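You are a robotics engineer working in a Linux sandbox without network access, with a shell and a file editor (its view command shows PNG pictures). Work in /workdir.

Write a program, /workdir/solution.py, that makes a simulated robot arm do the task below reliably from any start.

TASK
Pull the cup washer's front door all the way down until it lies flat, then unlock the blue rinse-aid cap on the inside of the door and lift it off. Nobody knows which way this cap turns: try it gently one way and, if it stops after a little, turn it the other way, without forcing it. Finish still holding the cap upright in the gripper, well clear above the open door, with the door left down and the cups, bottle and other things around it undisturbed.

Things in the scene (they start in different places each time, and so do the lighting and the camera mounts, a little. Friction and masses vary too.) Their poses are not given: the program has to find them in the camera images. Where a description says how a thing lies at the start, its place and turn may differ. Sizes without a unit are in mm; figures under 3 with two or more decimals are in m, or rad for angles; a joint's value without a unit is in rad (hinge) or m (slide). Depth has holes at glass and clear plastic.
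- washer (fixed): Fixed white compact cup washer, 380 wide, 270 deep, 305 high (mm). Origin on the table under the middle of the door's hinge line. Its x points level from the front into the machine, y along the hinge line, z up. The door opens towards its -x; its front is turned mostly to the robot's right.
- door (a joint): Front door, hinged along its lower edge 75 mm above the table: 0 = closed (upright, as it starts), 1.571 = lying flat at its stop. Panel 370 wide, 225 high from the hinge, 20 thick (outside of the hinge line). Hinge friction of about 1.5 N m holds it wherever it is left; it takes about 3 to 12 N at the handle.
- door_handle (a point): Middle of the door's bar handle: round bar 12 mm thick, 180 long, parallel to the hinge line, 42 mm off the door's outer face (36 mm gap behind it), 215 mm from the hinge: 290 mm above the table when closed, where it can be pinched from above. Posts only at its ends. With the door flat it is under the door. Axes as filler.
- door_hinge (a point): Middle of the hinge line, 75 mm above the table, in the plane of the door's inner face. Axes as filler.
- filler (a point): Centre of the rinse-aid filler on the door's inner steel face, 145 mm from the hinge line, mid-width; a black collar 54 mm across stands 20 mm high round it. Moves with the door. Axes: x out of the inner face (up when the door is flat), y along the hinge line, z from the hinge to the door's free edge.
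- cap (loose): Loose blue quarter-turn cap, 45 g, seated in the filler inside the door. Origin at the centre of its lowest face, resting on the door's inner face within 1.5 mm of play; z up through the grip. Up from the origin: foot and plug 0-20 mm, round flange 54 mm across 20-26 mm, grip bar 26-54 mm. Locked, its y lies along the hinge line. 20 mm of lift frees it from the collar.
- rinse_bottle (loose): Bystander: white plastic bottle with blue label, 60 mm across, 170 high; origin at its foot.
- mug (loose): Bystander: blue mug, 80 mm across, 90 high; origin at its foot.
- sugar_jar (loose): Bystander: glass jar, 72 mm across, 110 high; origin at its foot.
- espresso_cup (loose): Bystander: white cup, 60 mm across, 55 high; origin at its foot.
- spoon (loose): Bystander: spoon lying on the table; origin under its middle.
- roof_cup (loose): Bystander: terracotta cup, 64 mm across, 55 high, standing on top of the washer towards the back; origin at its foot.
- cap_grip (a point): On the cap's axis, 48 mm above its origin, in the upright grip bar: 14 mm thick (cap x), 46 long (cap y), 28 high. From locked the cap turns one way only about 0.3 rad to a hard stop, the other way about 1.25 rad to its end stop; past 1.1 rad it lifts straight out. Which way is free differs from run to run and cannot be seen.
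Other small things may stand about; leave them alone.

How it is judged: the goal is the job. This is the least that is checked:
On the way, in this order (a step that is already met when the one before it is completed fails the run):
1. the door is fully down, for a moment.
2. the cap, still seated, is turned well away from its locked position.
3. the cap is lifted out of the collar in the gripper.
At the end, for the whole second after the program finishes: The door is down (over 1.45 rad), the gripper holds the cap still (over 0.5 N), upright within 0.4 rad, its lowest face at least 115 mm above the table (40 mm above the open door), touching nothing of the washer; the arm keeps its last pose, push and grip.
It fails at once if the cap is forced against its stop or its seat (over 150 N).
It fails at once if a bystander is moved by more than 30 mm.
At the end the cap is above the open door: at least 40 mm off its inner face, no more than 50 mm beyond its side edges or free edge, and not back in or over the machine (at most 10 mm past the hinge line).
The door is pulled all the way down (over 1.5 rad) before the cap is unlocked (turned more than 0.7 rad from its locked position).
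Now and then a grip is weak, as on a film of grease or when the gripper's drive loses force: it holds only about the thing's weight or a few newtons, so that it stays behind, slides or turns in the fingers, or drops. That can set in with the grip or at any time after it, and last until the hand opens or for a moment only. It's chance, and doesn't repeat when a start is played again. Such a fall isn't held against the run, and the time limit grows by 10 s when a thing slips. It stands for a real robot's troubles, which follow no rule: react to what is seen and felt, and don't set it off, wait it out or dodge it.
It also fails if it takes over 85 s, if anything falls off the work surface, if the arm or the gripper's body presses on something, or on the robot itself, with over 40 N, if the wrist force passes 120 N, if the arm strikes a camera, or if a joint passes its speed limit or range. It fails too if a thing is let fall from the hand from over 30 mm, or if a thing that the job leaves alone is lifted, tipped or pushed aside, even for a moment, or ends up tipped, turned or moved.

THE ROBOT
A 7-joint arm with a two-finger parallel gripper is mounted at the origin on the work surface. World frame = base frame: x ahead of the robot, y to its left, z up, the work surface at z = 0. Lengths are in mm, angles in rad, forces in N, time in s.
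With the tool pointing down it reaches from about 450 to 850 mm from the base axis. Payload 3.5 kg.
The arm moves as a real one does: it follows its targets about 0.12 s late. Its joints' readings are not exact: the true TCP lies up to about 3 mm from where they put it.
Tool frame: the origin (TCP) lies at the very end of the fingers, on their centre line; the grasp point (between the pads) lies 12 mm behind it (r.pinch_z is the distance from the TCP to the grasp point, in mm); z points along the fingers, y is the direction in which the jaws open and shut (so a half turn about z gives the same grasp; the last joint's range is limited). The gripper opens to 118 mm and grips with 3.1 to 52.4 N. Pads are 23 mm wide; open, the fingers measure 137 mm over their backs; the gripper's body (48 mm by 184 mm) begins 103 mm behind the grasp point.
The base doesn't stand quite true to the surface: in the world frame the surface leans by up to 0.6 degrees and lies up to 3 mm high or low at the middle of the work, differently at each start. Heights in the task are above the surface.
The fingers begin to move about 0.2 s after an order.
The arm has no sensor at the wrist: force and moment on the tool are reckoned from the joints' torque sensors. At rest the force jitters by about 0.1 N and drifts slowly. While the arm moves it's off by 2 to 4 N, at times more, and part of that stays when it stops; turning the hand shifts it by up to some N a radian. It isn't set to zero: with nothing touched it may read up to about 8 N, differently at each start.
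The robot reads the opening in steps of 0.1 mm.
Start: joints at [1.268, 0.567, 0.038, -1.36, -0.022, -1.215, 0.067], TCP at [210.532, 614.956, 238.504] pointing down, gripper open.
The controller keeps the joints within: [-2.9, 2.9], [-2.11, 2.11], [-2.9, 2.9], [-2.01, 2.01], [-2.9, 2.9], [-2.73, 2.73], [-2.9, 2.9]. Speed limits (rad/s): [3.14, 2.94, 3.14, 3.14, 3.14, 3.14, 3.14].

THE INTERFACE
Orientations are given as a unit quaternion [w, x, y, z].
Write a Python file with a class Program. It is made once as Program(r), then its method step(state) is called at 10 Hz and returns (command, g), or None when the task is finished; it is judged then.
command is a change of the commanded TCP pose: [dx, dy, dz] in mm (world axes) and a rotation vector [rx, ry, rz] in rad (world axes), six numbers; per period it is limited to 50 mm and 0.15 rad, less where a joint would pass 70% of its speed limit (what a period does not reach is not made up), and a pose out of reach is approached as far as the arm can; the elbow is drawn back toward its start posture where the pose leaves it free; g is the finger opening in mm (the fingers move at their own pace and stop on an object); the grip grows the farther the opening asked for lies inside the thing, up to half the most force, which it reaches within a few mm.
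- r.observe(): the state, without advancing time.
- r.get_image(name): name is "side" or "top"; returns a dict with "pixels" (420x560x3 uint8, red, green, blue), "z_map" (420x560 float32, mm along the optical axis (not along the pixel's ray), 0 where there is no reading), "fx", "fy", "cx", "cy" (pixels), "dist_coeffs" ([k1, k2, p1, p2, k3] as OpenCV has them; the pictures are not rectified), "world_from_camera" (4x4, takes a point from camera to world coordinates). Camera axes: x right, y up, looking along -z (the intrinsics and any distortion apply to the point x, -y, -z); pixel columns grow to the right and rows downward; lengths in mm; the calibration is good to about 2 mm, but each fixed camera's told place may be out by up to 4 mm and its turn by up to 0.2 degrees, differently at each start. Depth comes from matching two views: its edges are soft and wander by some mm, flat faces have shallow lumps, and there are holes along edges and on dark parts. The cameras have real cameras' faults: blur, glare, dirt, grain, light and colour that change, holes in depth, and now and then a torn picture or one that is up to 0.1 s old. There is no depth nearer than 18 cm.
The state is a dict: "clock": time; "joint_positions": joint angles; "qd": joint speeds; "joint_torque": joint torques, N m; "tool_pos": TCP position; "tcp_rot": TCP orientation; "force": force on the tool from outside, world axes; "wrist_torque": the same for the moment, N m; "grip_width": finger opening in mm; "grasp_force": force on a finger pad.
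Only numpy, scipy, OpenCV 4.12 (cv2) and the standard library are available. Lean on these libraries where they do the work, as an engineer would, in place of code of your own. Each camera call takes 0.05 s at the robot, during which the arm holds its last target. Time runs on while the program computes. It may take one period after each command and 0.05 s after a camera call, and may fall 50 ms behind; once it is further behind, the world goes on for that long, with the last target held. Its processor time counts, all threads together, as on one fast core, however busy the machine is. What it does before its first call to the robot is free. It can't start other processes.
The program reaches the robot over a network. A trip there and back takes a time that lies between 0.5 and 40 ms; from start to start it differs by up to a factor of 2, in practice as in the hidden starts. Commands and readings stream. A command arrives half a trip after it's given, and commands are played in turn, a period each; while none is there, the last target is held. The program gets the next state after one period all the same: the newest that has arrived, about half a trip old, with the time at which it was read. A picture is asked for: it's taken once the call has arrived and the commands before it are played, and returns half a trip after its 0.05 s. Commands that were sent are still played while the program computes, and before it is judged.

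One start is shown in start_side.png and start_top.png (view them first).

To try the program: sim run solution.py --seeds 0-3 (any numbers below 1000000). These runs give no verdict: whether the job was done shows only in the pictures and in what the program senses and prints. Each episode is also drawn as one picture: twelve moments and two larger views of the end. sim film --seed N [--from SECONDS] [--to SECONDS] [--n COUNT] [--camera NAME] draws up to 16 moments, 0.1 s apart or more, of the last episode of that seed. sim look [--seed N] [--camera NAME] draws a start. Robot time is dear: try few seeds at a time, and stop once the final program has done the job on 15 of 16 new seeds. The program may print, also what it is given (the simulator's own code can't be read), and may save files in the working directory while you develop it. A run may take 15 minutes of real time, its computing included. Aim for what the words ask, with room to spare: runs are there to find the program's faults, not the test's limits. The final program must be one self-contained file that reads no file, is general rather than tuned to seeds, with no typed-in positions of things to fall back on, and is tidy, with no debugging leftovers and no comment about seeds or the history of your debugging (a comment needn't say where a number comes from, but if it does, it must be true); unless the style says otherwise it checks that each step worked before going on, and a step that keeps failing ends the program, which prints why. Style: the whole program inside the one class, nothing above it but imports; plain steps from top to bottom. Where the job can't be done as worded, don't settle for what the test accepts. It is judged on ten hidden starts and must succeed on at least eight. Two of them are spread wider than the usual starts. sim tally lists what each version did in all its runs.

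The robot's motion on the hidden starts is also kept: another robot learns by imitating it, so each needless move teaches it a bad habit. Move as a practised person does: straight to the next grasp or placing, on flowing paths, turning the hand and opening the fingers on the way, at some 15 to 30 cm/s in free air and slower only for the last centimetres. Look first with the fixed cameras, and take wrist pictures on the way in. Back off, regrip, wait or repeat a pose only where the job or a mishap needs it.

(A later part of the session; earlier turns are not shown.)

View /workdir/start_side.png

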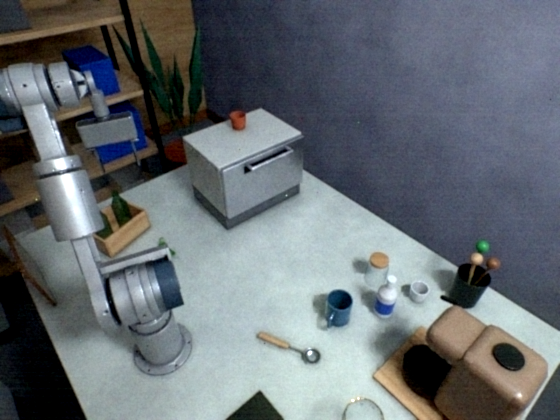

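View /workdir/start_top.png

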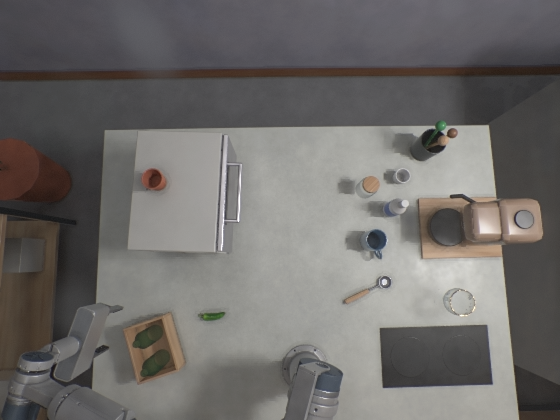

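```bash
cd /workdir; sim run dev/wrap.py --seeds 0-3
```

```text
seed 0: ran (16.77 s)
  peaks (forces smoothed over 0.04 s; joint_speed as a share of its limit): {'wrist_N': 36.2, 'joint_speed': 0.27}
  printed:
    door 0.73
    door 1.57
    Done: the door is down and the cap is held above it.
    /workdir/data/l_267527.pkl origin [598.  86.  75.] [ 0.004 -0.006  1.104] side err [-2.4  4.1 -0.1] offset [-3.   2.1  3. ]
seed 1: ran (17.62 s)
  peaks (forces smoothed over 0.04 s; joint_speed as a share of its limit): {'wrist_N': 39.88, 'joint_speed': 0.21}
  printed:
    door 0.75
    door 1.56
    The cap stopped at +0.31 rad; turning it the other way.
    Done: the door is down and the cap is held above it.
    /workdir/data/l_11495.pkl origin [554. 153.  74.] [ 0.01  -0.004  1.669] side err [-9. -2. -3.] offset [-6.9 -1.   2.2]
seed 2: ran (16.94 s)
  peaks (forces smoothed over 0.04 s; joint_speed as a share of its limit): {'wrist_N': 17.82, 'joint_speed': 0.2}
  printed:
    door 0.72
    door 1.56
    Stopped: the cap was lost
    /workdir/data/l_21854.pkl origin [641. 171.  79.] [-0.003 -0.007  1.456] side err [0.  3.4 2.8] offset [-1.9  1.7 -3. ]
seed 3: ran (17.89 s)
  peaks (forces smoothed over 0.04 s; joint_speed as a share of its limit): {'wrist_N': 38.08, 'joint_speed': 0.22}
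  printed:
    door 0.74
    door 1.56
    The cap stopped at +0.31 rad; turning it the other way.
    Done: the door is down and the cap is held above it.
    /workdir/data/l_189833.pkl origin [582.  53.  69.] [-0.009 -0.002  1.448] side err [ 2.   0.3 -0.8] offset [0.3 0.2 3.2]
seed 0 drawn, picture: /workdir/pics/film_11_0.png
seed 1 drawn, picture: /workdir/pics/film_11_1.png
seed 2 drawn, picture: /workdir/pics/film_11_2.png
seed 3 drawn, picture: /workdir/pics/film_11_3.png
4 run
```

```bash
cd /workdir; python3 dev/show.py data/l_11495.pkl | tail -n +28
```

```bash
cd /workdir; python3 dev/show.py data/l_21854.pkl grip unl lift end;  python3 dev/show.py data/l_189833.pkl unl lift
```

View /workdir/pics/film_11_2.png

```text
 2.83 pull_.gl c  -66.5   -1.0  239.7 | m  -54.9    9.8  280.6 | F   1.8   4.3   0.6 | Tz -0.08 j7 -0.61 yaw  0.00  0.02 g  38  38.5  0.0
 2.93 pull_.gl c  -66.5   -1.0  227.8 | m  -66.5    4.2  265.5 | F   0.9   5.5   0.1 | Tz -0.18 j7 -0.80 yaw  0.00 -0.00 g  38  38.5  0.0
 3.03 pull_.gl c  -66.5   -1.0  217.7 | m  -71.9    2.5  250.4 | F   1.2   3.2   0.6 | Tz -0.10 j7 -0.72 yaw  0.00 -0.01 g  38  38.5  0.0
 3.13 pull_.gl c  -66.5   -1.0  209.6 | m  -71.8    1.8  237.4 | F   1.9   4.3   0.2 | Tz -0.09 j7 -0.58 yaw  0.00 -0.01 g  38  38.5  0.0
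 3.23 pull_.gl c  -66.5   -1.0  204.1 | m  -69.2    0.6  225.5 | F   1.1   3.8  -0.1 | Tz -0.18 j7 -0.52 yaw  0.00 -0.01 g  38  38.5  0.0
 3.33 pull_.gl c  -66.5   -1.0  200.8 | m  -66.6    0.0  215.1 | F   1.6   6.0  -0.2 | Tz -0.18 j7 -0.18 yaw  0.00 -0.00 g  38  38.5  0.0
 3.43 pull_.gl c  -66.5   -1.0  199.5 | m  -66.1   -0.4  207.7 | F   2.0   4.9   0.4 | Tz -0.11 j7  0.05 yaw  0.00 -0.00 g  38  38.5  0.0
 3.53 pull_.ho c  -66.5   -1.0  199.5 | m  -66.1   -0.7  203.2 | F   2.6   3.1  -0.9 | Tz -0.02 j7  0.27 yaw  0.00 -0.00 g   0  38.5  0.0
 3.63 pull_.ho c  -66.5   -1.0  199.5 | m  -66.2   -0.9  200.9 | F   2.2   3.0  -1.0 | Tz -0.06 j7  0.13 yaw  0.00 -0.00 g   0  38.5  0.0
 3.73 pull_.ho c  -66.5   -1.0  199.5 | m  -66.2   -1.0  199.6 | F   2.5   3.3  -1.4 | Tz -0.03 j7  0.16 yaw  0.00 -0.00 g   0  38.5  0.0
 3.83 pull_.ho c  -66.5   -1.0  199.5 | m  -66.2   -1.1  198.6 | F   3.3   3.9  -2.2 | Tz  0.02 j7  0.24 yaw  0.00 -0.00 g   0  29.2  0.0
 3.93 pull_.gl c  -71.7   -1.0  198.6 | m  -68.9   -1.1  198.0 | F  -0.4   3.7   2.5 | Tz -0.11 j7  0.15 yaw -0.00 -0.00 g   0  11.5 26.0
 4.03 pull_.gl c  -78.4   -1.0  196.2 | m  -68.8   -1.1  198.1 | F  -0.9   3.8  -1.1 | Tz -0.10 j7  0.00 yaw -0.00 -0.00 g   0  11.5 26.2
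 4.13 pull_.gl c  -89.0   -1.0  191.9 | m  -69.2   -1.2  197.9 | F   8.8   5.3   0.9 | Tz -0.24 j7 -0.85 yaw  0.00  0.00 g   0  11.5 26.2
 4.23 pull_.gl c -102.1   -1.0  186.1 | m  -73.6   -1.2  196.6 | F   8.6   5.7   1.9 | Tz -0.35 j7 -1.06 yaw  0.00  0.00 g   0  11.5 26.2
 4.33 pull_.gl c -114.8   -1.0  179.4 | m  -82.6   -1.2  193.6 | F   8.9   7.5   4.9 | Tz -0.34 j7 -1.05 yaw -0.00  0.00 g   0  11.5 26.2
 4.43 pull_.gl c -127.0   -1.0  171.9 | m  -93.9   -1.3  189.4 | F  10.1   4.9  -5.8 | Tz -0.43 j7 -1.15 yaw -0.00  0.00 g   0  11.5 26.2
 4.53 pull_.gl c -138.6   -1.0  163.6 | m -105.4   -1.4  184.2 | F  11.8   3.4  -7.7 | Tz -0.42 j7 -1.18 yaw  0.00  0.00 g   0  11.5 26.2
 4.63 pull_.gl c -149.7   -1.0  154.5 | m -118.1   -1.5  177.5 | F  10.3   4.0  -3.0 | Tz -0.46 j7 -1.14 yaw  0.00  0.00 g   0  11.5 26.2
 4.73 pull_.gl c -160.2   -1.0  144.7 | m -130.7   -1.5  169.8 | F  10.5   3.4  -2.1 | Tz -0.30 j7 -1.02 yaw -0.00  0.00 g   0  11.5 26.2
 4.83 pull_.gl c -170.0   -1.0  134.3 | m -142.5   -1.6  161.2 | F   8.9   3.0   1.5 | Tz -0.34 j7 -1.03 yaw -0.00  0.00 g   0  11.5 26.2
 4.93 pull_.gl c -179.1   -1.0  123.3 | m -153.8   -1.6  151.9 | F   7.0   4.5   0.7 | Tz -0.43 j7 -1.18 yaw -0.00  0.00 g   0  11.5 26.2
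 5.03 pull_.gl c -186.7   -1.0  112.9 | m -164.3   -1.7  141.9 | F   6.4   3.3   3.2 | Tz -0.37 j7 -1.07 yaw -0.00  0.00 g   0  11.5 26.2
 5.13 pull_.gl c -192.0   -1.0  105.3 | m -174.1   -1.8  131.2 | F   6.3   2.4   3.6 | Tz -0.29 j7 -0.99 yaw  0.00  0.00 g   0  11.5 26.2
 5.23 pull_.gl c -194.6   -1.0  101.2 | m -182.7   -1.8  120.7 | F   7.7   2.3   2.5 | Tz -0.20 j7 -0.85 yaw  0.00  0.00 g   0  11.5 26.2
 5.33 pull_.gl c -195.4   -1.0  100.0 | m -189.2   -1.9  111.5 | F   5.9   2.5   2.2 | Tz -0.34 j7 -0.90 yaw  0.00  0.00 g   0  11.5 26.2
 5.43 pull_.ho c -195.4   -1.0  100.0 | m -193.4   -1.9  105.0 | F   3.1   2.0   2.4 | Tz -0.57 j7 -1.10 yaw  0.00  0.00 g  29  11.5 26.2
 5.53 pull_.ho c -195.4   -1.0  100.0 | m -195.2   -1.9  102.1 | F   3.2   0.9   2.9 | Tz -0.50 j7 -0.99 yaw  0.00 -0.00 g  29  11.5 26.2
 5.63 press.gl c -196.2   -1.0  103.3 | m -195.5   -1.9  101.5 | F  -0.5   2.7   5.3 | Tz -0.46 j7 -0.86 yaw  0.00 -0.00 g  29  11.5 26.2
 5.88 press.gl c -198.3   -1.0  111.5 | m -194.9   -0.7  100.3 | F  -0.2   5.2   0.2 | Tz -0.26 j7 -0.05 yaw  0.00 -0.00 g  29  28.2  0.0
 5.98 press.gl c -201.7   -1.0  124.7 | m -195.7   -0.6  100.2 | F  -0.2   5.6  -0.2 | Tz -0.28 j7 -0.10 yaw  0.00 -0.00 g  29  28.5  0.0
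 6.08 press.gl c -205.1   -1.0  140.5 | m -196.4    2.2  104.1 | F   0.4   4.4  -0.9 | Tz -0.19 j7 -0.05 yaw  0.00 -0.00 g  29  28.6  0.0
 6.18 press.gl c -205.7   -1.0  153.7 | m -199.8    0.8  117.5 | F   0.1   5.7  -2.4 | Tz -0.24 j7 -0.09 yaw  0.00 -0.00 g  29  28.6  0.0
 6.28 press.gl c -202.9   -1.0  163.9 | m -203.9   -0.4  134.2 | F   1.1   6.4  -2.7 | Tz -0.14 j7 -0.02 yaw  0.00 -0.00 g   0  28.6  0.0
 6.38 press.gl c -197.0   -1.0  171.3 | m -207.9   -0.7  149.1 | F  -1.5   5.8  -0.7 | Tz -0.27 j7 -0.09 yaw -0.00 -0.01 g   0  28.6  0.0
 6.48 press.gl c -188.1   -1.0  175.9 | m -205.0   -1.5  160.4 | F  -0.9   2.1  -2.0 | Tz -0.24 j7  0.05 yaw -0.00 -0.00 g   0  28.6  0.0
 6.58 press.gl c -176.7   -1.0  177.9 | m -199.7   -1.2  170.4 | F   0.8   4.1  -0.9 | Tz -0.13 j7  0.20 yaw  0.00 -0.00 g   0  19.2  0.0
 6.68 press.gl c -162.4   -1.0  177.1 | m -191.7   -3.4  178.2 | F   0.9   4.7   0.4 | Tz -0.17 j7  0.13 yaw -0.00 -0.00 g   0   3.2  0.0
 6.78 press.gl c -149.4   -1.0  172.1 | m -180.0   -3.5  181.4 | F   1.1   3.9   0.5 | Tz -0.17 j7  0.16 yaw  0.00  0.00 g   0   0.5  0.0
 6.88 press.gl c -141.9   -1.0  163.8 | m -166.1   -3.6  181.5 | F   1.7   3.7  -0.3 | Tz -0.13 j7  0.16 yaw  0.00  0.00 g   0   0.5  0.0
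 6.98 press.gl c -142.0   -1.0  153.0 | m -153.1   -3.7  178.1 | F   1.7   2.4   1.1 | Tz -0.13 j7  0.10 yaw  0.00  0.00 g   0   0.5  0.0
 7.08 press.gl c -148.5   -1.0  140.8 | m -144.5   -3.2  172.0 | F   0.1   4.3   0.2 | Tz -0.31 j7 -0.08 yaw  0.00  0.00 g   0   0.5  0.0
 7.18 press.gl c -157.5   -1.0  129.2 | m -141.9   -2.7  162.0 | F   1.8   5.6  -0.2 | Tz -0.20 j7 -0.15 yaw  0.00  0.00 g   0   0.5  0.0
 7.28 press.gl c -166.9   -1.0  117.6 | m -143.9   -2.6  148.7 | F   2.1   7.4  10.2 | Tz -0.22 j7 -0.89 yaw  0.00  0.00 g   0   0.5  4.5
 7.38 press.gl c -175.3   -1.0  105.3 | m -151.5   -2.7  135.9 | F  -0.3   4.3   5.4 | Tz -0.31 j7 -0.97 yaw  0.00  0.01 g   0   0.5  1.6
 7.48 press.gl c -182.9   -1.0   92.4 | m -161.1   -2.6  123.9 | F   4.3   4.8   3.7 | Tz -0.11 j7 -0.77 yaw  0.00  0.01 g   0   0.5  1.9
 7.58 press.gl c -189.4   -1.0   78.9 | m -170.2   -2.6  111.0 | F   5.2   2.2   2.2 | Tz -0.13 j7 -0.78 yaw  0.00  0.01 g   0   0.5  1.7
 7.68 press.gl c -194.9   -1.0   65.0 | m -178.7   -2.2   97.7 | F   4.4   1.3   2.4 | Tz -0.16 j7 -0.77 yaw  0.00  0.00 g   0   0.5  1.6
 7.78 press.gl c -199.3   -1.0   50.7 | m -186.5   -1.5   84.1 | F   4.3   2.2   3.4 | Tz -0.18 j7 -0.80 yaw  0.00  0.00 g   0   0.5  1.5
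 7.88 press.gl c -202.6   -1.0   37.1 | m -193.3   -1.1   70.3 | F   3.6   2.6   1.8 | Tz -0.25 j7 -0.87 yaw  0.00 -0.00 g   0   0.5  1.5
 7.98 press.gl c -204.7   -1.0   25.0 | m -198.9   -0.7   56.2 | F   3.1   1.7   3.7 | Tz -0.23 j7 -0.91 yaw  0.00 -0.00 g   0   0.5  1.4
 8.08 press.gl c -205.9   -1.0   15.3 | m -203.5   -0.3   42.4 | F   4.7   3.7   3.1 | Tz -0.12 j7 -0.75 yaw  0.00 -0.00 g   0   0.5  1.3
 8.18 press.gl c -206.6   -1.0    8.7 | m -206.8   -0.0   29.9 | F   3.3   3.1   3.2 | Tz -0.17 j7 -0.78 yaw  0.00 -0.00 g   0   0.5  1.2
 8.28 press.gl c -206.8   -1.0    4.7 | m -207.9   -0.1   19.3 | F   0.5   5.7   2.9 | Tz -0.24 j7 -0.84 yaw  0.00 -0.00 g   0   0.5  1.1
 8.38 press.gl c -206.9   -1.0    2.6 | m -208.4   -0.1   11.7 | F  -0.6   5.6   2.8 | Tz -0.21 j7 -0.82 yaw  0.00 -0.00 g   0   0.5  1.0
 8.48 press.gl c -206.9   -1.0    1.5 | m -208.3   -0.2    6.9 | F  -0.5   5.9   2.6 | Tz -0.18 j7 -0.79 yaw  0.00 -0.00 g   0   0.5  1.0
 8.58 press.gl c -206.9   -1.0    0.4 | m -207.8   -0.6    4.2 | F  -0.5   6.4   2.2 | Tz -0.20 j7 -0.88 yaw  0.00 -0.00 g   0   0.5  0.9
 8.68 press.gl c -206.9   -1.0   -0.7 | m -207.3   -0.9    2.9 | F  -0.5   6.6   2.7 | Tz -0.20 j7 -0.79 yaw  0.00  0.00 g   0   0.5  1.0
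 8.78 grip_.gl c -206.9   -1.0    5.6 | m -207.2   -1.1    2.2 | F   1.3   8.8  17.9 | Tz -0.14 j7 -0.62 yaw  0.00  0.00 g   0   0.5  8.6
 8.88 grip_.gl c -206.9   -1.0   14.1 | m -207.2   -1.1    2.2 | F   1.1   9.5  19.3 | Tz -0.16 j7 -0.53 yaw  0.00  0.00 g   0   0.5  9.3
 8.98 grip_.gl c -206.9   -1.0   27.7 | m -207.2   -1.0    2.4 | F  -0.9   6.0   2.3 | Tz -0.14 j7 -0.33 yaw  0.00  0.00 g   0   0.5  1.0
 9.08 grip_.gl c -206.9   -1.0   44.7 | m -205.6    2.1    5.9 | F  -0.1   3.9  -1.1 | Tz -0.24 j7  0.03 yaw  0.00  0.00 g   0   0.5  0.0
 9.18 grip_.gl c -204.3   -1.0   59.4 | m -205.0    2.5   18.6 | F   0.9   3.6  -0.4 | Tz -0.17 j7  0.05 yaw  0.00 -0.00 g  36   0.5  0.0
 9.28 grip_.gl c -197.1   -1.0   69.9 | m -204.6    0.5   36.4 | F   2.9   5.1  -0.7 | Tz -0.05 j7  0.15 yaw  0.00 -0.00 g  36   0.5  0.0
 9.38 grip_.gl c -184.8   -1.0   75.9 | m -204.5    0.3   52.3 | F   0.7   5.1  -0.8 | Tz -0.18 j7  0.01 yaw  0.00 -0.01 g  36   0.5  0.0
 9.48 grip_.gl c -170.4   -1.0   77.4 | m -201.2    0.2   65.1 | F  -1.4   3.5  -0.2 | Tz -0.29 j7 -0.00 yaw  0.00 -0.01 g  36   9.8  0.0
 9.58 grip_.gl c -159.4   -1.0   75.8 | m -190.9   -0.3   73.4 | F   1.9   4.8   1.0 | Tz -0.09 j7  0.17 yaw  0.00 -0.01 g  36  29.8  0.0
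 9.68 grip_.gl c -153.6   -1.0   71.2 | m -176.4   -1.8   77.4 | F   1.0   3.2   0.8 | Tz -0.16 j7  0.02 yaw  0.00 -0.00 g  36  35.3  0.0
 9.78 grip_.gl c -151.9   -1.0   64.2 | m -162.8   -3.9   78.5 | F   0.9   6.1   1.1 | Tz -0.29 j7 -0.09 yaw  0.00  0.00 g  36  35.9  0.0
 9.88 grip_.gl c -151.9   -1.0   56.2 | m -154.5   -2.8   76.3 | F   1.2   6.1  -0.8 | Tz -0.25 j7 -0.05 yaw  0.00  0.00 g  36  35.9  0.0
 9.98 grip_.gl c -151.9   -1.0   48.2 | m -151.6   -2.7   71.3 | F   0.4   5.9  -1.1 | Tz -0.29 j7 -0.05 yaw  0.00  0.00 g  36  36.0  0.0
10.08 grip_.gl c -151.9   -1.0   41.6 | m -151.5   -2.1   62.3 | F   0.3   3.5   0.6 | Tz -0.22 j7 -0.00 yaw  0.00  0.00 g  36  36.0  0.0
10.18 grip_.gl c -151.9   -1.0   37.3 | m -151.5   -1.5   52.7 | F   0.7   2.3   0.6 | Tz -0.16 j7  0.04 yaw  0.00  0.00 g  36  36.0  0.0
10.28 grip_.gl c -151.9   -1.0   35.4 | m -151.4   -1.2   44.8 | F   0.3   3.9  -0.2 | Tz -0.23 j7 -0.26 yaw  0.00  0.00 g  36  36.0  0.0
10.38 grip_.gl c -151.9   -1.0   35.2 | m -151.3   -1.1   39.6 | F   0.7   4.1   0.5 | Tz -0.19 j7 -0.34 yaw  0.00  0.00 g  36  36.0  0.0
10.48 grip_.ho c -151.9   -1.0   35.2 | m -151.3   -1.1   36.9 | F   1.4   3.2   1.4 | Tz -0.12 j7 -0.42 yaw  0.00  0.00 g   0  36.0  0.0
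10.58 grip_.ho c -151.9   -1.0   35.2 | m -151.2   -1.3   36.2 | F   1.7   3.3   0.8 | Tz -0.10 j7 -0.46 yaw  0.00  0.00 g   0  36.0  0.0
10.68 grip_.ho c -151.9   -1.0   35.2 | m -151.1   -1.4   36.2 | F   1.5   3.3   0.8 | Tz -0.12 j7 -0.58 yaw  0.00  0.00 g   0  36.0  0.0
10.78 grip_.ho c -151.9   -1.0   35.2 | m -151.0   -1.4   36.1 | F   1.4   3.1   0.9 | Tz -0.12 j7 -0.61 yaw  0.00  0.00 g   0  26.6  0.0
10.88 unloc.tu c -151.6   -1.1   35.2 | m -150.9   -1.4   36.1 | F   1.2   2.8   1.2 | Tz -0.11 j7 -0.74 yaw  0.07  0.00 g   0  13.9 26.1
11.13 unloc.tu c -151.5   -1.2   35.2 | m -151.2   -1.4   36.1 | F   1.3   3.5   5.0 | Tz -0.14 j7 -0.80 yaw  0.14  0.01 g   0  13.9 26.2
11.23 unloc.tu c -151.4   -1.6   35.2 | m -151.2   -2.4   35.9 | F  -0.2   9.6  35.3 | Tz -0.34 j7 -1.06 yaw  0.21  0.05 g   0  13.9 26.2
11.33 unloc.tu c -151.5   -1.9   35.2 | m -151.8   -2.7   35.9 | F  -1.4   6.2  31.9 | Tz -0.30 j7 -1.07 yaw  0.24  0.11 g   0  13.9 26.2
11.43 unloc.tu c -151.7   -2.2   35.2 | m -151.9   -2.7   35.9 | F  -2.3   6.8  31.5 | Tz -0.30 j7 -0.96 yaw  0.27  0.18 g   0  13.9 26.2
11.53 unloc.tu c -151.8   -2.4   35.2 | m -152.2   -2.9   36.0 | F  -2.7   7.1  33.3 | Tz -0.33 j7 -1.05 yaw  0.30  0.22 g   0  13.9 26.2
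11.63 unloc.tu c -152.0   -2.5   35.2 | m -152.4   -2.9   35.9 | F  -0.8  10.2  36.0 | Tz -0.34 j7 -1.00 yaw  0.33  0.25 g   0  13.9 26.2
11.73 unloc.tu c -152.1   -2.7   35.2 | m -152.3   -2.9   35.9 | F  -0.8  11.2  36.0 | Tz -0.59 j7 -1.28 yaw  0.36  0.28 g   0  13.9 26.3
11.83 unloc.tu c -152.2   -2.8   35.2 | m -152.3   -3.0   35.9 | F  -1.1  13.2  37.7 | Tz -0.92 j7 -1.64 yaw  0.24  0.31 g   0  14.0 26.6
11.93 unloc.tu c -152.2   -2.8   35.2 | m -152.4   -3.0   35.8 | F  -2.0  13.2  37.1 | Tz -0.93 j7 -0.56 yaw  0.17  0.33 g   0  14.2 26.9
12.03 unloc.tu c -152.2   -2.7   35.2 | m -152.2   -2.6   36.0 | F  -2.8   1.3  17.1 | Tz -0.25 j7  0.09 yaw  0.10  0.28 g   0  13.9 26.1
12.13 unloc.tu c -152.3   -2.4   35.2 | m -152.4   -1.7   36.0 | F   0.2   3.2  20.8 | Tz -0.15 j7  0.16 yaw  0.03  0.20 g   0  13.9 26.1
12.23 unloc.tu c -152.4   -2.3   35.2 | m -152.6   -2.0   36.0 | F   2.0   4.8  22.4 | Tz -0.01 j7  0.38 yaw -0.04  0.13 g   0  13.9 26.1
12.33 unloc.tu c -152.5   -2.3   35.2 | m -152.8   -2.1   35.9 | F   0.3   4.2  22.7 | Tz -0.16 j7  0.14 yaw -0.11  0.06 g   0  13.9 26.1
12.43 unloc.tu c -152.6   -2.3   35.2 | m -152.9   -2.3   35.9 | F   0.5   6.1  24.1 | Tz -0.21 j7  0.15 yaw -0.18 -0.01 g   0  13.9 26.1
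12.53 unloc.tu c -152.8   -2.3   35.2 | m -153.1   -2.5   35.9 | F   2.8   6.4  25.5 | Tz -0.07 j7  0.29 yaw -0.25 -0.08 g   0  13.9 26.1
12.63 unloc.tu c -152.8   -2.4   35.2 | m -153.1   -2.6   35.9 | F   4.3   7.0  25.6 | Tz -0.03 j7  0.40 yaw -0.28 -0.15 g   0  13.9 26.1
12.73 unloc.tu c -152.9   -2.5   35.2 | m -153.2   -2.6   35.9 | F   4.2   7.6  26.4 | Tz -0.11 j7  0.18 yaw -0.31 -0.22 g   0  13.9 26.1
12.83 unloc.tu c -153.1   -2.5   35.2 | m -153.3   -2.7   35.9 | F   3.3   7.2  25.3 | Tz -0.14 j7  0.12 yaw -0.34 -0.26 g   0  13.9 26.1
12.93 unloc.tu c -153.2   -2.6   35.2 | m -153.4   -2.7   35.9 | F   4.0   7.0  24.2 | Tz -0.11 j7  0.22 yaw -0.37 -0.29 g   0  13.9 26.1
13.03 unloc.tu c -153.2   -2.6   35.2 | m -153.4   -2.7   35.9 | F   2.8   7.2  25.3 | Tz -0.22 j7 -0.01 yaw -0.40 -0.32 g   0  13.9 26.1
13.13 unloc.tu c -153.3   -2.6   35.2 | m -153.5   -2.7   35.9 | F   3.3   7.7  25.4 | Tz -0.19 j7  0.10 yaw -0.43 -0.35 g   0  13.9 26.1
13.23 unloc.tu c -153.4   -2.6   35.2 | m -153.5   -2.6   35.9 | F   4.2   8.8  25.7 | Tz -0.20 j7  0.05 yaw -0.46 -0.38 g   0  13.9 26.1
13.33 unloc.tu c -153.4   -2.6   35.2 | m -153.6   -2.6   35.9 | F   4.8   7.7  25.9 | Tz -0.13 j7  0.18 yaw -0.49 -0.41 g   0  13.9 26.1
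13.43 unloc.tu c -153.5   -2.6   35.2 | m -153.6   -2.6   35.9 | F   4.9   7.8  26.8 | Tz -0.13 j7  0.12 yaw -0.56 -0.44 g   0  13.9 26.1
13.53 unloc.tu c -153.5   -2.6   35.2 | m -153.7   -2.6   35.9 | F   4.8   7.4  25.8 | Tz -0.10 j7  0.24 yaw -0.63 -0.48 g   0  13.9 26.1
13.63 unloc.tu c -153.6   -2.6   35.2 | m -153.7   -2.6   35.9 | F   4.8   8.0  24.6 | Tz -0.18 j7  0.17 yaw -0.70 -0.53 g   0  13.9 26.1
13.73 unloc.tu c -153.7   -2.6   35.2 | m -153.8   -2.6   35.9 | F   7.2   8.3  24.9 | Tz -0.12 j7  0.24 yaw -0.77 -0.60 g   0  13.9 26.1
13.83 unloc.tu c -153.7   -2.6   35.2 | m -153.8   -2.7   35.9 | F   7.4   7.3  24.0 | Tz -0.08 j7  0.32 yaw -0.84 -0.67 g   0  13.9 26.1
13.93 unloc.tu c -153.7   -2.7   35.2 | m -153.6   -2.7   35.9 | F   8.1   8.8  23.7 | Tz -0.19 j7  0.14 yaw -0.91 -0.74 g   0  13.9 26.1
14.03 unloc.tu c -153.7   -2.7   35.2 | m -153.6   -2.7   35.9 | F   8.1   8.9  25.9 | Tz -0.23 j7  0.14 yaw -0.98 -0.81 g   0  13.9 26.1
14.13 unloc.tu c -153.7   -2.7   35.2 | m -153.7   -2.7   35.9 | F   8.1   8.7  26.2 | Tz -0.21 j7  0.17 yaw -1.05 -0.88 g   0  13.9 26.1
14.23 unloc.tu c -153.7   -2.7   35.2 | m -153.9   -2.6   35.8 | F   8.8   7.9  26.6 | Tz -0.13 j7  0.22 yaw -1.12 -0.95 g   0  13.9 26.1
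14.33 unloc.tu c -153.8   -2.7   35.2 | m -153.8   -2.6   35.8 | F   8.6   9.7  27.2 | Tz -0.31 j7  0.06 yaw -1.19 -1.02 g   0  13.9 26.1
14.43 unloc.tu c -153.7   -2.7   35.2 | m -153.7   -2.6   35.8 | F   9.7   9.9  25.6 | Tz -0.33 j7  0.05 yaw -1.22 -1.09 g   0  13.9 26.1
14.53 unloc.tu c -153.8   -2.6   35.2 | m -153.8   -2.6   35.8 | F  10.7   9.4  27.1 | Tz -0.27 j7  0.00 yaw -1.24 -1.16 g   0  13.9 26.1
14.63 unloc.tu c -153.8   -2.6   35.2 | m -153.8   -2.6   35.8 | F  11.3   8.9  27.6 | Tz -0.24 j7 -0.02 yaw -1.24 -1.20 g   0  13.9 26.1
14.73 lift_.gl c -153.8   -2.6   36.2 | m -153.9   -2.6   35.8 | F  10.3   8.7  28.3 | Tz -0.20 j7  0.03 yaw -1.24 -1.23 g   0  13.9 26.1
14.83 lift_.gl c -153.8   -2.6   38.7 | m -153.9   -2.6   35.8 | F   9.4   9.8  29.5 | Tz -0.19 j7  0.09 yaw -1.24 -1.24 g   0  13.9 26.2
14.93 lift_.gl c -153.8   -2.6   42.7 | m -153.8   -2.6   35.8 | F  10.2  10.8  37.0 | Tz -0.30 j7 -0.05 yaw -1.24 -1.24 g   0  13.9 26.2
15.03 lift_.gl c -153.8   -2.6   47.7 | m -153.7   -2.6   35.9 | F   5.5   8.6   4.9 | Tz -0.32 j7 -0.09 yaw -1.24 -1.24 g   0  13.9 26.2
15.13 lift_.gl c -153.8   -2.6   54.3 | m -152.9   -2.0   37.2 | F   6.0   6.5  -0.2 | Tz -0.40 j7 -0.16 yaw -1.24 -1.24 g   0  13.9 26.2
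15.23 lift_.gl c -153.8   -2.6   63.3 | m -152.8   -0.1   42.0 | F   7.0   4.8  -2.9 | Tz -0.33 j7 -0.07 yaw -1.24 -1.24 g   0  13.9 26.2
15.33 lift_.gl c -153.8   -2.6   74.7 | m -153.1    0.1   49.7 | F   5.8   6.6  -2.5 | Tz -0.37 j7 -0.16 yaw -1.24 -1.24 g   0  13.9 26.2
15.43 lift_.gl c -153.8   -2.6   87.3 | m -153.3   -1.2   59.6 | F   6.1   5.4  -0.8 | Tz -0.29 j7 -0.02 yaw -1.24 -1.24 g   0  13.9 26.2
15.53 lift_.gl c -153.8   -2.6   97.1 | m -153.4   -1.9   71.0 | F   6.2   6.3  -2.0 | Tz -0.36 j7 -0.14 yaw -1.24 -1.24 g   0  13.9 26.2
15.63 lift_.gl c -153.8   -2.6  103.0 | m -153.4   -2.5   83.6 | F   5.1   7.4  -1.8 | Tz -0.46 j7 -0.18 yaw -1.24 -1.24 g   0  13.9 26.2
15.73 lift_.gl c -153.8   -2.6  105.2 | m -153.5   -2.9   94.7 | F   7.2   7.3  -1.0 | Tz -0.44 j7 -0.22 yaw -1.24 -1.24 g   0  13.9 26.2
15.83 lift_.ho c -153.8   -2.6  105.2 | m -153.5   -3.0  102.1 | F   6.9   7.8  -1.6 | Tz -0.49 j7 -0.31 yaw -1.24 -1.24 g   0  13.9 26.2
15.93 lift_.ho c -153.8   -2.6  105.2 | m -153.5   -2.9  105.3 | F   7.1   8.5  -1.4 | Tz -0.54 j7 -0.35 yaw -1.24 -1.24 g   0  13.9 26.2
16.03 lift_.ho c -153.8   -2.6  105.2 | m -153.5   -3.0  105.9 | F   6.6   9.1  -1.4 | Tz -0.59 j7 -0.27 yaw -1.24 -1.24 g   0  13.9 26.2
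16.13 lift_.ho c -153.8   -2.6  105.2 | m -153.6   -3.5  106.1 | F   6.1   8.6  -1.4 | Tz -0.54 j7 -0.41 yaw -1.24 -1.24 g   0  13.9 26.2
16.23 end      c -153.8   -2.6  105.2 | m -153.6   -4.0  106.5 | F   6.2   8.8  -0.9 | Tz -0.57 j7 -0.31 yaw -1.24 -1.24 g   0  13.9 26.2
```

```text
 9.70 grip_.gl c -201.9    1.7    0.4 | m -201.2    1.6   -3.0 | F  -2.7   4.9  18.2 | Tz -0.11 j7  0.32 yaw  0.00 -0.00 g   0   0.5  8.6
 9.80 grip_.gl c -201.9    1.7    8.9 | m -201.3    1.6   -3.0 | F  -3.1   5.5  18.3 | Tz -0.11 j7  0.26 yaw  0.00  0.00 g   0   0.5  8.7
 9.90 grip_.gl c -201.9    1.7   22.5 | m -201.2    1.6   -3.0 | F  -4.0   2.5   7.4 | Tz -0.11 j7  0.25 yaw  0.00  0.00 g   0   0.5  3.4
10.00 grip_.gl c -201.9    1.7   39.5 | m -201.1    4.7    0.2 | F  -3.1   1.5  -0.4 | Tz -0.07 j7  0.31 yaw  0.00 -0.00 g   0   0.5  0.0
10.10 grip_.gl c -199.3    1.7   54.2 | m -201.6    6.0   12.5 | F  -2.6   0.7  -2.4 | Tz  0.01 j7  0.42 yaw  0.00  0.00 g  36   0.5  0.0
10.20 grip_.gl c -192.1    1.7   64.6 | m -201.6    3.5   31.1 | F  -2.1   1.2  -0.5 | Tz -0.05 j7  0.36 yaw  0.00 -0.00 g  36   0.5  0.0
10.30 grip_.gl c -179.8    1.7   70.6 | m -201.4    2.7   47.6 | F  -2.3   1.1  -0.7 | Tz -0.03 j7  0.33 yaw  0.00 -0.00 g  36   0.5  0.0
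10.40 grip_.gl c -165.4    1.7   72.1 | m -197.8    2.0   60.3 | F  -3.2   2.2   0.3 | Tz -0.12 j7  0.34 yaw  0.00 -0.01 g  36   9.8  0.0
10.50 grip_.gl c -154.4    1.7   70.5 | m -186.9    1.5   68.4 | F  -3.4   2.9  -1.1 | Tz -0.17 j7  0.24 yaw  0.00 -0.01 g  36  29.8  0.0
10.60 grip_.gl c -148.6    1.7   65.9 | m -171.7    1.4   71.6 | F  -3.1   1.6  -0.5 | Tz -0.06 j7  0.35 yaw  0.00 -0.00 g  36  35.3  0.0
10.70 grip_.gl c -146.9    1.7   58.9 | m -158.0    1.4   72.7 | F  -0.3  -0.3   0.2 | Tz  0.05 j7  0.45 yaw  0.00  0.00 g  36  35.9  0.0
10.80 grip_.gl c -146.9    1.7   50.9 | m -149.9    2.5   71.3 | F  -2.1   1.5   0.9 | Tz -0.01 j7  0.31 yaw  0.00  0.00 g  36  35.9  0.0
10.90 grip_.gl c -146.9    1.7   42.9 | m -146.3   -0.1   65.8 | F  -3.1   0.8  -0.2 | Tz -0.00 j7  0.37 yaw  0.00  0.00 g  36  36.0  0.0
11.00 grip_.gl c -146.9    1.7   36.3 | m -145.8   -1.5   57.4 | F  -4.0   0.6  -0.2 | Tz  0.00 j7  0.35 yaw  0.00  0.00 g  36  36.0  0.0
11.10 grip_.gl c -146.9    1.7   32.0 | m -146.2    0.1   47.7 | F  -2.1   0.7   0.4 | Tz  0.01 j7  0.37 yaw  0.00  0.00 g  36  36.0  0.0
11.20 grip_.gl c -146.9    1.7   30.2 | m -146.5    0.9   39.9 | F  -1.7   1.7   0.2 | Tz -0.08 j7  0.24 yaw  0.00  0.00 g  36  36.0  0.0
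11.30 grip_.gl c -146.9    1.7   30.0 | m -146.7    1.2   34.5 | F  -1.5   1.3   1.5 | Tz -0.05 j7  0.33 yaw  0.00  0.00 g  36  36.0  0.0
11.40 grip_.ho c -146.9    1.7   30.0 | m -146.8    1.4   31.8 | F  -2.4   2.2   1.1 | Tz -0.12 j7  0.19 yaw  0.00  0.00 g   0  36.0  0.0
11.50 grip_.ho c -146.9    1.7   30.0 | m -146.7    1.4   31.0 | F  -3.4   2.2   1.3 | Tz -0.11 j7  0.23 yaw  0.00  0.00 g   0  36.0  0.0
11.60 grip_.ho c -146.9    1.7   30.0 | m -146.0    1.4   30.9 | F  -2.4   2.5   0.5 | Tz -0.14 j7  0.29 yaw  0.00  0.00 g   0  36.0  0.0
11.70 grip_.ho c -146.9    1.7   30.0 | m -145.9    1.5   30.8 | F  -2.8   2.3   0.6 | Tz -0.11 j7  0.34 yaw  0.00  0.00 g   0  26.6  0.0
11.80 unloc.tu c -146.6    1.6   30.0 | m -145.9    1.6   30.8 | F  -2.5   2.0   1.5 | Tz -0.10 j7  0.29 yaw  0.07  0.00 g   0  13.9 26.1
12.06 unloc.tu c -146.4    1.6   30.0 | m -145.8    1.5   30.7 | F  -3.3   1.4   1.0 | Tz -0.11 j7 -0.67 yaw  0.14  0.00 g   0  14.0  1.0
12.16 unloc.tu c -145.9    1.9   30.0 | m -144.8    2.6   29.2 | F  -2.2   2.2  -0.2 | Tz -0.14 j7 -0.76 yaw  0.21  0.05 g   0  14.2  0.7
12.26 unloc.tu c -145.4    2.2   30.0 | m -144.3    2.9   27.3 | F  -3.4   1.3  -0.8 | Tz -0.11 j7 -0.78 yaw  0.24  0.12 g   0  14.8  0.7
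12.36 unloc.tu c -145.0    2.5   30.0 | m -144.0    3.4   26.3 | F  -3.1  -0.6   0.9 | Tz  0.04 j7 -0.47 yaw  0.27  0.18 g   0  15.1  0.7
12.46 unloc.tu c -144.6    2.8   30.0 | m -143.6    3.5   26.4 | F  -4.0   0.5   0.7 | Tz -0.08 j7 -0.62 yaw  0.30  0.23 g   0  15.7  0.7
12.56 unloc.tu c -144.3    3.1   30.0 | m -143.5    3.7   26.9 | F  -3.6   0.3  -0.3 | Tz -0.06 j7 -0.59 yaw  0.33  0.26 g   0  15.8  0.6
12.66 unloc.tu c -144.0    3.2   30.0 | m -143.4    3.5   28.3 | F  -4.5   0.6   0.2 | Tz -0.11 j7 -0.69 yaw  0.36  0.29 g   0  15.5  0.7
12.76 unloc.tu c -143.8    3.3   30.0 | m -143.3    3.3   29.5 | F  -3.8   1.1   0.0 | Tz -0.15 j7 -0.63 yaw  0.39  0.32 g   0  15.4  0.7
12.86 unloc.tu c -143.7    3.3   30.0 | m -143.4    3.3   30.1 | F  -4.1   1.7   0.7 | Tz -0.21 j7 -0.74 yaw  0.42  0.35 g   0  15.3  0.7
12.96 unloc.tu c -143.6    3.2   30.0 | m -143.4    3.2   30.4 | F  -3.4   0.8   0.2 | Tz -0.12 j7 -0.67 yaw  0.45  0.38 g   0  15.1  0.7
13.06 unloc.tu c -143.5    3.2   30.0 | m -143.4    3.2   30.5 | F  -3.1   0.2  -1.0 | Tz -0.08 j7 -0.62 yaw  0.48  0.41 g   0  14.9  0.7
13.16 unloc.tu c -143.5    3.2   30.0 | m -143.4    3.1   30.6 | F  -3.9   1.0   0.0 | Tz -0.17 j7 -0.70 yaw  0.55  0.44 g   0  14.9  0.7
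13.26 unloc.tu c -143.4    3.2   30.0 | m -143.4    3.1   30.7 | F  -3.2   1.7   0.4 | Tz -0.22 j7 -0.79 yaw  0.62  0.47 g   0  14.8  0.7
13.36 unloc.tu c -143.4    3.1   30.0 | m -143.3    3.1   30.6 | F  -3.3   0.4  -0.1 | Tz -0.12 j7 -0.71 yaw  0.69  0.53 g   0  14.7  0.7
13.46 unloc.tu c -143.3    3.1   30.0 | m -143.1    3.0   30.6 | F  -3.9   1.2  -0.1 | Tz -0.22 j7 -0.82 yaw  0.76  0.60 g   0  14.7  0.7
13.56 unloc.tu c -143.3    3.0   30.0 | m -143.1    2.9   30.7 | F  -2.4   1.1  -0.4 | Tz -0.17 j7 -0.77 yaw  0.83  0.67 g   0  14.5  0.7
13.66 unloc.tu c -143.2    3.0   30.0 | m -143.0    2.9   30.7 | F  -1.0  -1.7  -1.1 | Tz  0.06 j7 -0.52 yaw  0.90  0.74 g   0  14.4  0.7
13.76 unloc.tu c -143.1    2.9   30.0 | m -142.9    2.8   30.7 | F  -1.9  -1.5  -2.1 | Tz  0.00 j7 -0.62 yaw  0.97  0.81 g   0  14.2  0.7
13.86 unloc.tu c -143.0    2.9   30.0 | m -142.8    2.8   30.7 | F  -2.7  -1.8  -0.9 | Tz -0.04 j7 -0.64 yaw  1.04  0.88 g   0  14.1  0.7
13.96 unloc.tu c -142.9    2.8   30.0 | m -142.6    2.7   30.7 | F  -1.4  -0.7  -1.6 | Tz -0.04 j7 -0.64 yaw  1.11  0.95 g   0  14.0  0.7
14.06 unloc.tu c -142.7    2.8   30.0 | m -142.4    2.6   30.7 | F  -1.4  -0.3  -1.8 | Tz -0.07 j7 -0.63 yaw  1.18  1.02 g   0  14.0  0.7
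14.16 unloc.tu c -142.6    2.7   30.0 | m -142.2    2.5   30.6 | F  -1.3  -2.1  -0.3 | Tz  0.01 j7 -0.57 yaw  1.21  1.09 g   0  14.0  0.7
14.26 unloc.tu c -142.4    2.6   30.0 | m -142.0    2.3   30.6 | F  -1.1  -1.0  -1.3 | Tz -0.03 j7 -0.58 yaw  1.24  1.15 g   0  14.0  0.7
14.36 unloc.tu c -142.2    2.5   30.0 | m -141.8    2.2   30.7 | F  -0.7  -0.2  -0.8 | Tz -0.04 j7 -0.49 yaw  1.24  1.20 g   0  14.0  0.7
14.46 lift_.gl c -142.2    2.4   31.0 | m -141.8    2.1   30.7 | F  -0.6  -0.5  -0.8 | Tz -0.02 j7 -0.55 yaw  1.24  1.23 g   0  14.0  0.7
14.56 lift_.gl c -142.2    2.4   33.5 | m -141.8    2.1   30.7 | F  -0.2  -0.6  -0.3 | Tz -0.01 j7 -0.47 yaw  1.24  1.24 g   0  14.0  0.7
14.66 lift_.gl c -142.2    2.4   37.5 | m -142.7    2.8   30.7 | F   0.2  -1.5  -0.1 | Tz  0.04 j7 -0.38 yaw  1.24  1.24 g   0  14.0  0.7
14.76 lift_.gl c -142.1    2.4   42.5 | m -143.5    3.9   31.3 | F  -0.1  -1.0  -1.8 | Tz  0.05 j7 -0.50 yaw  1.24  1.24 g   0  14.1  0.7
14.86 lift_.gl c -142.1    2.4   49.1 | m -143.0    3.4   35.1 | F  -0.9   0.1  -0.8 | Tz -0.06 j7 -0.54 yaw  1.24  1.24 g   0  14.0  0.7
14.96 lift_.gl c -142.1    2.4   58.1 | m -142.3    2.9   40.6 | F  -0.3  -0.5  -1.0 | Tz -0.00 j7 -0.42 yaw  1.24  1.24 g   0  14.0  0.7
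15.06 lift_.gl c -142.1    2.3   69.5 | m -141.9    2.6   47.3 | F   1.0   0.7  -0.7 | Tz  0.05 j7 -0.42 yaw  1.24  1.24 g   0  14.0  0.7
15.16 lift_.ho c -142.1    2.3   69.5 | m -141.8    2.5   55.8 | F  -0.3   1.7  -0.9 | Tz -0.07 j7 -0.53 yaw  1.24  1.24 g   0   4.4  0.0
15.26 lift_.ho c -142.1    2.3   69.5 | m -141.7    2.1   66.1 | F  -1.1  -0.9  -0.5 | Tz -0.04 j7 -0.55 yaw  1.24  1.24 g   0   0.6  0.0
15.36 lift_.ho c -142.1    2.3   69.5 | m -141.6    1.4   71.1 | F   0.2  -0.6  -0.1 | Tz  0.04 j7 -0.45 yaw  1.24  1.24 g   0   0.5  0.0
15.46 lift_.ho c -142.1    2.3   69.5 | m -141.8    2.0   71.5 | F   0.1  -0.9   0.1 | Tz  0.04 j7 -0.45 yaw  1.24  1.24 g   0   0.5  0.0
15.56 end      c -142.1    2.3   69.5 | m -141.8    1.9   72.0 | F   0.3  -0.4   0.5 | Tz  0.04 j7 -0.42 yaw  1.24  1.24 g   0   0.5  0.0
11.18 unloc.tu c -144.6    0.1   36.2 | m -144.3   -0.1   37.1 | F  -2.3  -0.6  -0.9 | Tz  0.01 j7 -0.25 yaw  0.07  0.00 g   0  13.9 26.1
11.42 unloc.tu c -144.5    0.0   36.2 | m -144.4   -0.2   37.0 | F  -3.3   0.8   6.0 | Tz -0.03 j7 -0.61 yaw  0.14  0.01 g   0  13.9 26.1
11.52 unloc.tu c -144.5   -0.4   36.2 | m -144.3   -1.4   36.9 | F  -2.0   2.8  29.4 | Tz -0.08 j7 -0.69 yaw  0.21  0.05 g   0  13.9 26.2
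11.62 unloc.tu c -144.4   -0.7   36.2 | m -144.4   -1.5   36.9 | F  -2.5   2.4  29.5 | Tz -0.09 j7 -0.69 yaw  0.24  0.12 g   0  13.9 26.2
11.72 unloc.tu c -144.4   -1.0   36.2 | m -144.3   -1.5   36.9 | F  -2.9   4.6  29.5 | Tz -0.11 j7 -0.64 yaw  0.27  0.18 g   0  13.9 26.2
11.82 unloc.tu c -144.3   -1.1   36.2 | m -144.2   -1.5   36.9 | F  -2.4   6.8  32.4 | Tz -0.18 j7 -0.68 yaw  0.30  0.22 g   0  13.9 26.2
11.92 unloc.tu c -144.2   -1.2   36.2 | m -143.9   -1.6   36.9 | F  -0.0   7.2  33.6 | Tz -0.21 j7 -0.77 yaw  0.33  0.26 g   0  13.9 26.3
12.02 unloc.tu c -144.0   -1.4   36.2 | m -143.6   -1.6   36.8 | F  -0.2   8.1  34.6 | Tz -0.42 j7 -0.94 yaw  0.36  0.28 g   0  13.9 26.4
12.12 unloc.tu c -143.9   -1.4   36.2 | m -143.5   -1.7   36.8 | F  -0.5   7.5  34.5 | Tz -0.67 j7 -1.20 yaw  0.24  0.31 g   0  14.1 26.7
12.22 unloc.tu c -143.7   -1.5   36.2 | m -143.4   -1.7   36.8 | F  -1.3   7.7  33.6 | Tz -0.64 j7  0.00 yaw  0.17  0.33 g   0  14.2 26.9
12.32 unloc.tu c -143.6   -1.5   36.2 | m -143.4   -1.3   36.9 | F  -2.6  -2.2  12.7 | Tz  0.03 j7  0.51 yaw  0.10  0.27 g   0  13.9 26.0
12.42 unloc.tu c -143.8   -1.1   36.2 | m -144.1   -0.3   36.9 | F  -3.3  -0.6  18.7 | Tz  0.01 j7  0.52 yaw  0.03  0.20 g   0  13.9 26.0
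12.52 unloc.tu c -143.9   -0.9   36.2 | m -144.4   -0.5   36.9 | F  -1.9   1.0  18.4 | Tz  0.09 j7  0.59 yaw -0.04  0.13 g   0  13.9 26.0
12.62 unloc.tu c -144.1   -0.9   36.2 | m -144.5   -0.7   36.9 | F  -1.9  -0.9  17.0 | Tz  0.11 j7  0.62 yaw -0.11  0.05 g   0  13.9 26.0
12.72 unloc.tu c -144.3   -0.8   36.2 | m -144.7   -0.8   36.9 | F  -3.4   0.8  18.5 | Tz  0.04 j7  0.48 yaw -0.18 -0.02 g   0  13.9 26.0
12.82 unloc.tu c -144.5   -0.9   36.2 | m -145.0   -1.1   36.9 | F  -2.2   2.0  20.5 | Tz  0.08 j7  0.56 yaw -0.25 -0.09 g   0  13.9 26.1
12.92 unloc.tu c -144.7   -1.0   36.2 | m -145.2   -1.2   36.8 | F  -2.3   0.3  18.9 | Tz  0.09 j7  0.58 yaw -0.28 -0.16 g   0  13.9 26.1
13.02 unloc.tu c -145.0   -1.1   36.2 | m -145.5   -1.3   36.8 | F  -2.0   0.4  19.7 | Tz  0.08 j7  0.51 yaw -0.31 -0.22 g   0  13.9 26.1
13.12 unloc.tu c -145.2   -1.2   36.2 | m -145.7   -1.3   36.8 | F  -2.6   1.0  20.5 | Tz  0.08 j7  0.43 yaw -0.34 -0.26 g   0  13.9 26.1
13.22 unloc.tu c -145.4   -1.2   36.2 | m -145.9   -1.4   36.8 | F  -2.5   0.3  20.1 | Tz  0.09 j7  0.49 yaw -0.37 -0.30 g   0  13.9 26.1
13.32 unloc.tu c -145.6   -1.3   36.2 | m -146.1   -1.4   36.8 | F  -2.2   1.3  20.0 | Tz  0.08 j7  0.53 yaw -0.40 -0.33 g   0  13.9 26.1
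13.42 unloc.tu c -145.8   -1.3   36.2 | m -146.2   -1.3   36.8 | F  -1.8   1.1  20.0 | Tz  0.12 j7  0.54 yaw -0.43 -0.36 g   0  13.9 26.1
13.52 unloc.tu c -145.9   -1.3   36.2 | m -146.3   -1.2   36.8 | F  -0.8   1.4  21.3 | Tz  0.16 j7  0.56 yaw -0.46 -0.39 g   0  13.9 26.1
13.62 unloc.tu c -146.1   -1.2   36.2 | m -146.4   -1.2   36.8 | F  -0.6   1.0  20.7 | Tz  0.17 j7  0.65 yaw -0.49 -0.42 g   0  13.9 26.1
13.72 unloc.tu c -146.2   -1.2   36.2 | m -146.5   -1.1   36.8 | F  -0.8   1.1  21.6 | Tz  0.17 j7  0.56 yaw -0.56 -0.45 g   0  13.9 26.1
13.82 unloc.tu c -146.3   -1.2   36.2 | m -146.6   -1.0   36.8 | F  -1.4   1.9  22.2 | Tz  0.15 j7  0.62 yaw -0.63 -0.48 g   0  13.9 26.1
13.92 unloc.tu c -146.5   -1.1   36.2 | m -146.8   -1.0   36.8 | F  -0.9   1.9  21.9 | Tz  0.15 j7  0.71 yaw -0.70 -0.54 g   0  13.9 26.1
14.02 unloc.tu c -146.6   -1.1   36.2 | m -147.1   -0.9   36.8 | F  -0.8   1.3  23.0 | Tz  0.18 j7  0.65 yaw -0.77 -0.61 g   0  13.9 26.2
14.12 unloc.tu c -146.8   -1.0   36.2 | m -147.2   -0.9   36.8 | F  -0.2   3.0  22.4 | Tz  0.14 j7  0.63 yaw -0.84 -0.68 g   0  13.9 26.2
14.22 unloc.tu c -146.9   -1.0   36.2 | m -147.2   -0.8   36.8 | F  -0.2   2.0  24.2 | Tz  0.18 j7  0.64 yaw -0.91 -0.75 g   0  13.9 26.2
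14.32 unloc.tu c -147.0   -0.9   36.2 | m -147.3   -0.7   36.8 | F  -1.1   3.2  22.7 | Tz  0.13 j7  0.61 yaw -0.98 -0.82 g   0  13.9 26.2
14.42 unloc.tu c -147.2   -0.8   36.2 | m -147.5   -0.5   36.8 | F  -3.1   2.1  23.1 | Tz  0.16 j7  0.65 yaw -1.05 -0.89 g   0  13.9 26.2
14.52 unloc.tu c -147.3   -0.6   36.2 | m -147.7   -0.3   36.7 | F  -0.4   4.8  24.0 | Tz  0.13 j7  0.64 yaw -1.12 -0.96 g   0  13.9 26.2
14.62 unloc.tu c -147.5   -0.5   36.2 | m -147.8   -0.1   36.7 | F  -1.5   5.6  23.5 | Tz  0.09 j7  0.56 yaw -1.19 -1.03 g   0  13.9 26.2
14.72 unloc.tu c -147.6   -0.3   36.2 | m -147.9    0.1   36.7 | F  -0.0   6.4  24.6 | Tz  0.09 j7  0.62 yaw -1.22 -1.10 g   0  13.9 26.2
14.82 unloc.tu c -147.7   -0.1   36.2 | m -148.0    0.3   36.7 | F  -1.1   5.2  25.5 | Tz  0.16 j7  0.56 yaw -1.24 -1.16 g   0  13.9 26.2
14.92 unloc.tu c -147.8    0.0   36.2 | m -148.1    0.4   36.7 | F  -0.8   5.6  25.1 | Tz  0.15 j7  0.60 yaw -1.24 -1.20 g   0  13.9 26.2
15.02 lift_.gl c -147.8    0.0   37.2 | m -148.1    0.5   36.7 | F  -1.6   7.7  25.4 | Tz  0.18 j7  0.59 yaw -1.24 -1.23 g   0  13.9 26.2
15.12 lift_.gl c -147.8    0.0   39.7 | m -148.2    0.5   36.7 | F  -2.4   8.7  26.8 | Tz  0.24 j7  0.65 yaw -1.24 -1.24 g   0  13.9 26.2
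15.22 lift_.gl c -147.9    0.1   43.7 | m -148.2    0.5   36.7 | F  -3.3   7.8  28.8 | Tz  0.21 j7  0.59 yaw -1.24 -1.24 g   0  13.9 26.2
15.32 lift_.gl c -147.9    0.1   48.7 | m -148.0    0.5   36.9 | F  -6.0   6.2  -1.2 | Tz  0.10 j7  0.47 yaw -1.24 -1.24 g   0  13.9 26.2
15.42 lift_.gl c -147.9    0.1   55.3 | m -147.4    1.0   38.8 | F  -5.3   2.3  -3.9 | Tz  0.07 j7  0.42 yaw -1.24 -1.24 g   0  13.9 26.2
15.52 lift_.gl c -147.9    0.1   64.3 | m -147.2    2.1   44.1 | F  -3.8   0.2  -4.2 | Tz  0.09 j7  0.41 yaw -1.24 -1.24 g   0  13.9 26.2
15.62 lift_.gl c -147.9    0.1   75.7 | m -147.4    3.2   51.5 | F  -2.6   1.1  -1.9 | Tz  0.08 j7  0.49 yaw -1.24 -1.24 g   0  13.9 26.2
15.72 lift_.gl c -147.9    0.1   88.3 | m -147.5    1.8   61.4 | F  -3.3  -1.4  -3.6 | Tz  0.17 j7  0.57 yaw -1.24 -1.24 g   0  13.9 26.2
15.82 lift_.gl c -147.9    0.1   98.1 | m -147.5    1.0   73.0 | F  -4.6  -0.7  -0.8 | Tz  0.13 j7  0.57 yaw -1.24 -1.24 g   0  13.9 26.2
15.92 lift_.gl c -147.9    0.1  104.0 | m -147.5    0.4   85.6 | F  -3.8   0.8  -1.7 | Tz  0.07 j7  0.46 yaw -1.24 -1.24 g   0  13.9 26.2
16.02 lift_.gl c -147.9    0.1  106.2 | m -147.6   -0.1   96.5 | F  -4.3   1.6  -3.1 | Tz  0.04 j7  0.39 yaw -1.24 -1.24 g   0  13.9 26.2
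16.12 lift_.ho c -147.9    0.1  106.2 | m -147.6   -0.2  103.5 | F  -4.5   1.9  -2.8 | Tz  0.02 j7  0.40 yaw -1.24 -1.24 g   0  13.9 26.2
16.22 lift_.ho c -147.9    0.1  106.2 | m -147.6   -0.1  106.4 | F  -4.3   1.9  -2.1 | Tz  0.02 j7  0.38 yaw -1.24 -1.24 g   0  13.9 26.2
16.32 lift_.ho c -147.9    0.1  106.2 | m -147.6   -0.2  107.0 | F  -4.2   1.8  -2.1 | Tz  0.03 j7  0.43 yaw -1.24 -1.24 g   0  13.9 26.2
16.42 lift_.ho c -147.9    0.1  106.2 | m -147.6   -0.7  107.1 | F  -4.4   2.0  -1.9 | Tz  0.02 j7  0.37 yaw -1.24 -1.24 g   0  13.9 26.2
```

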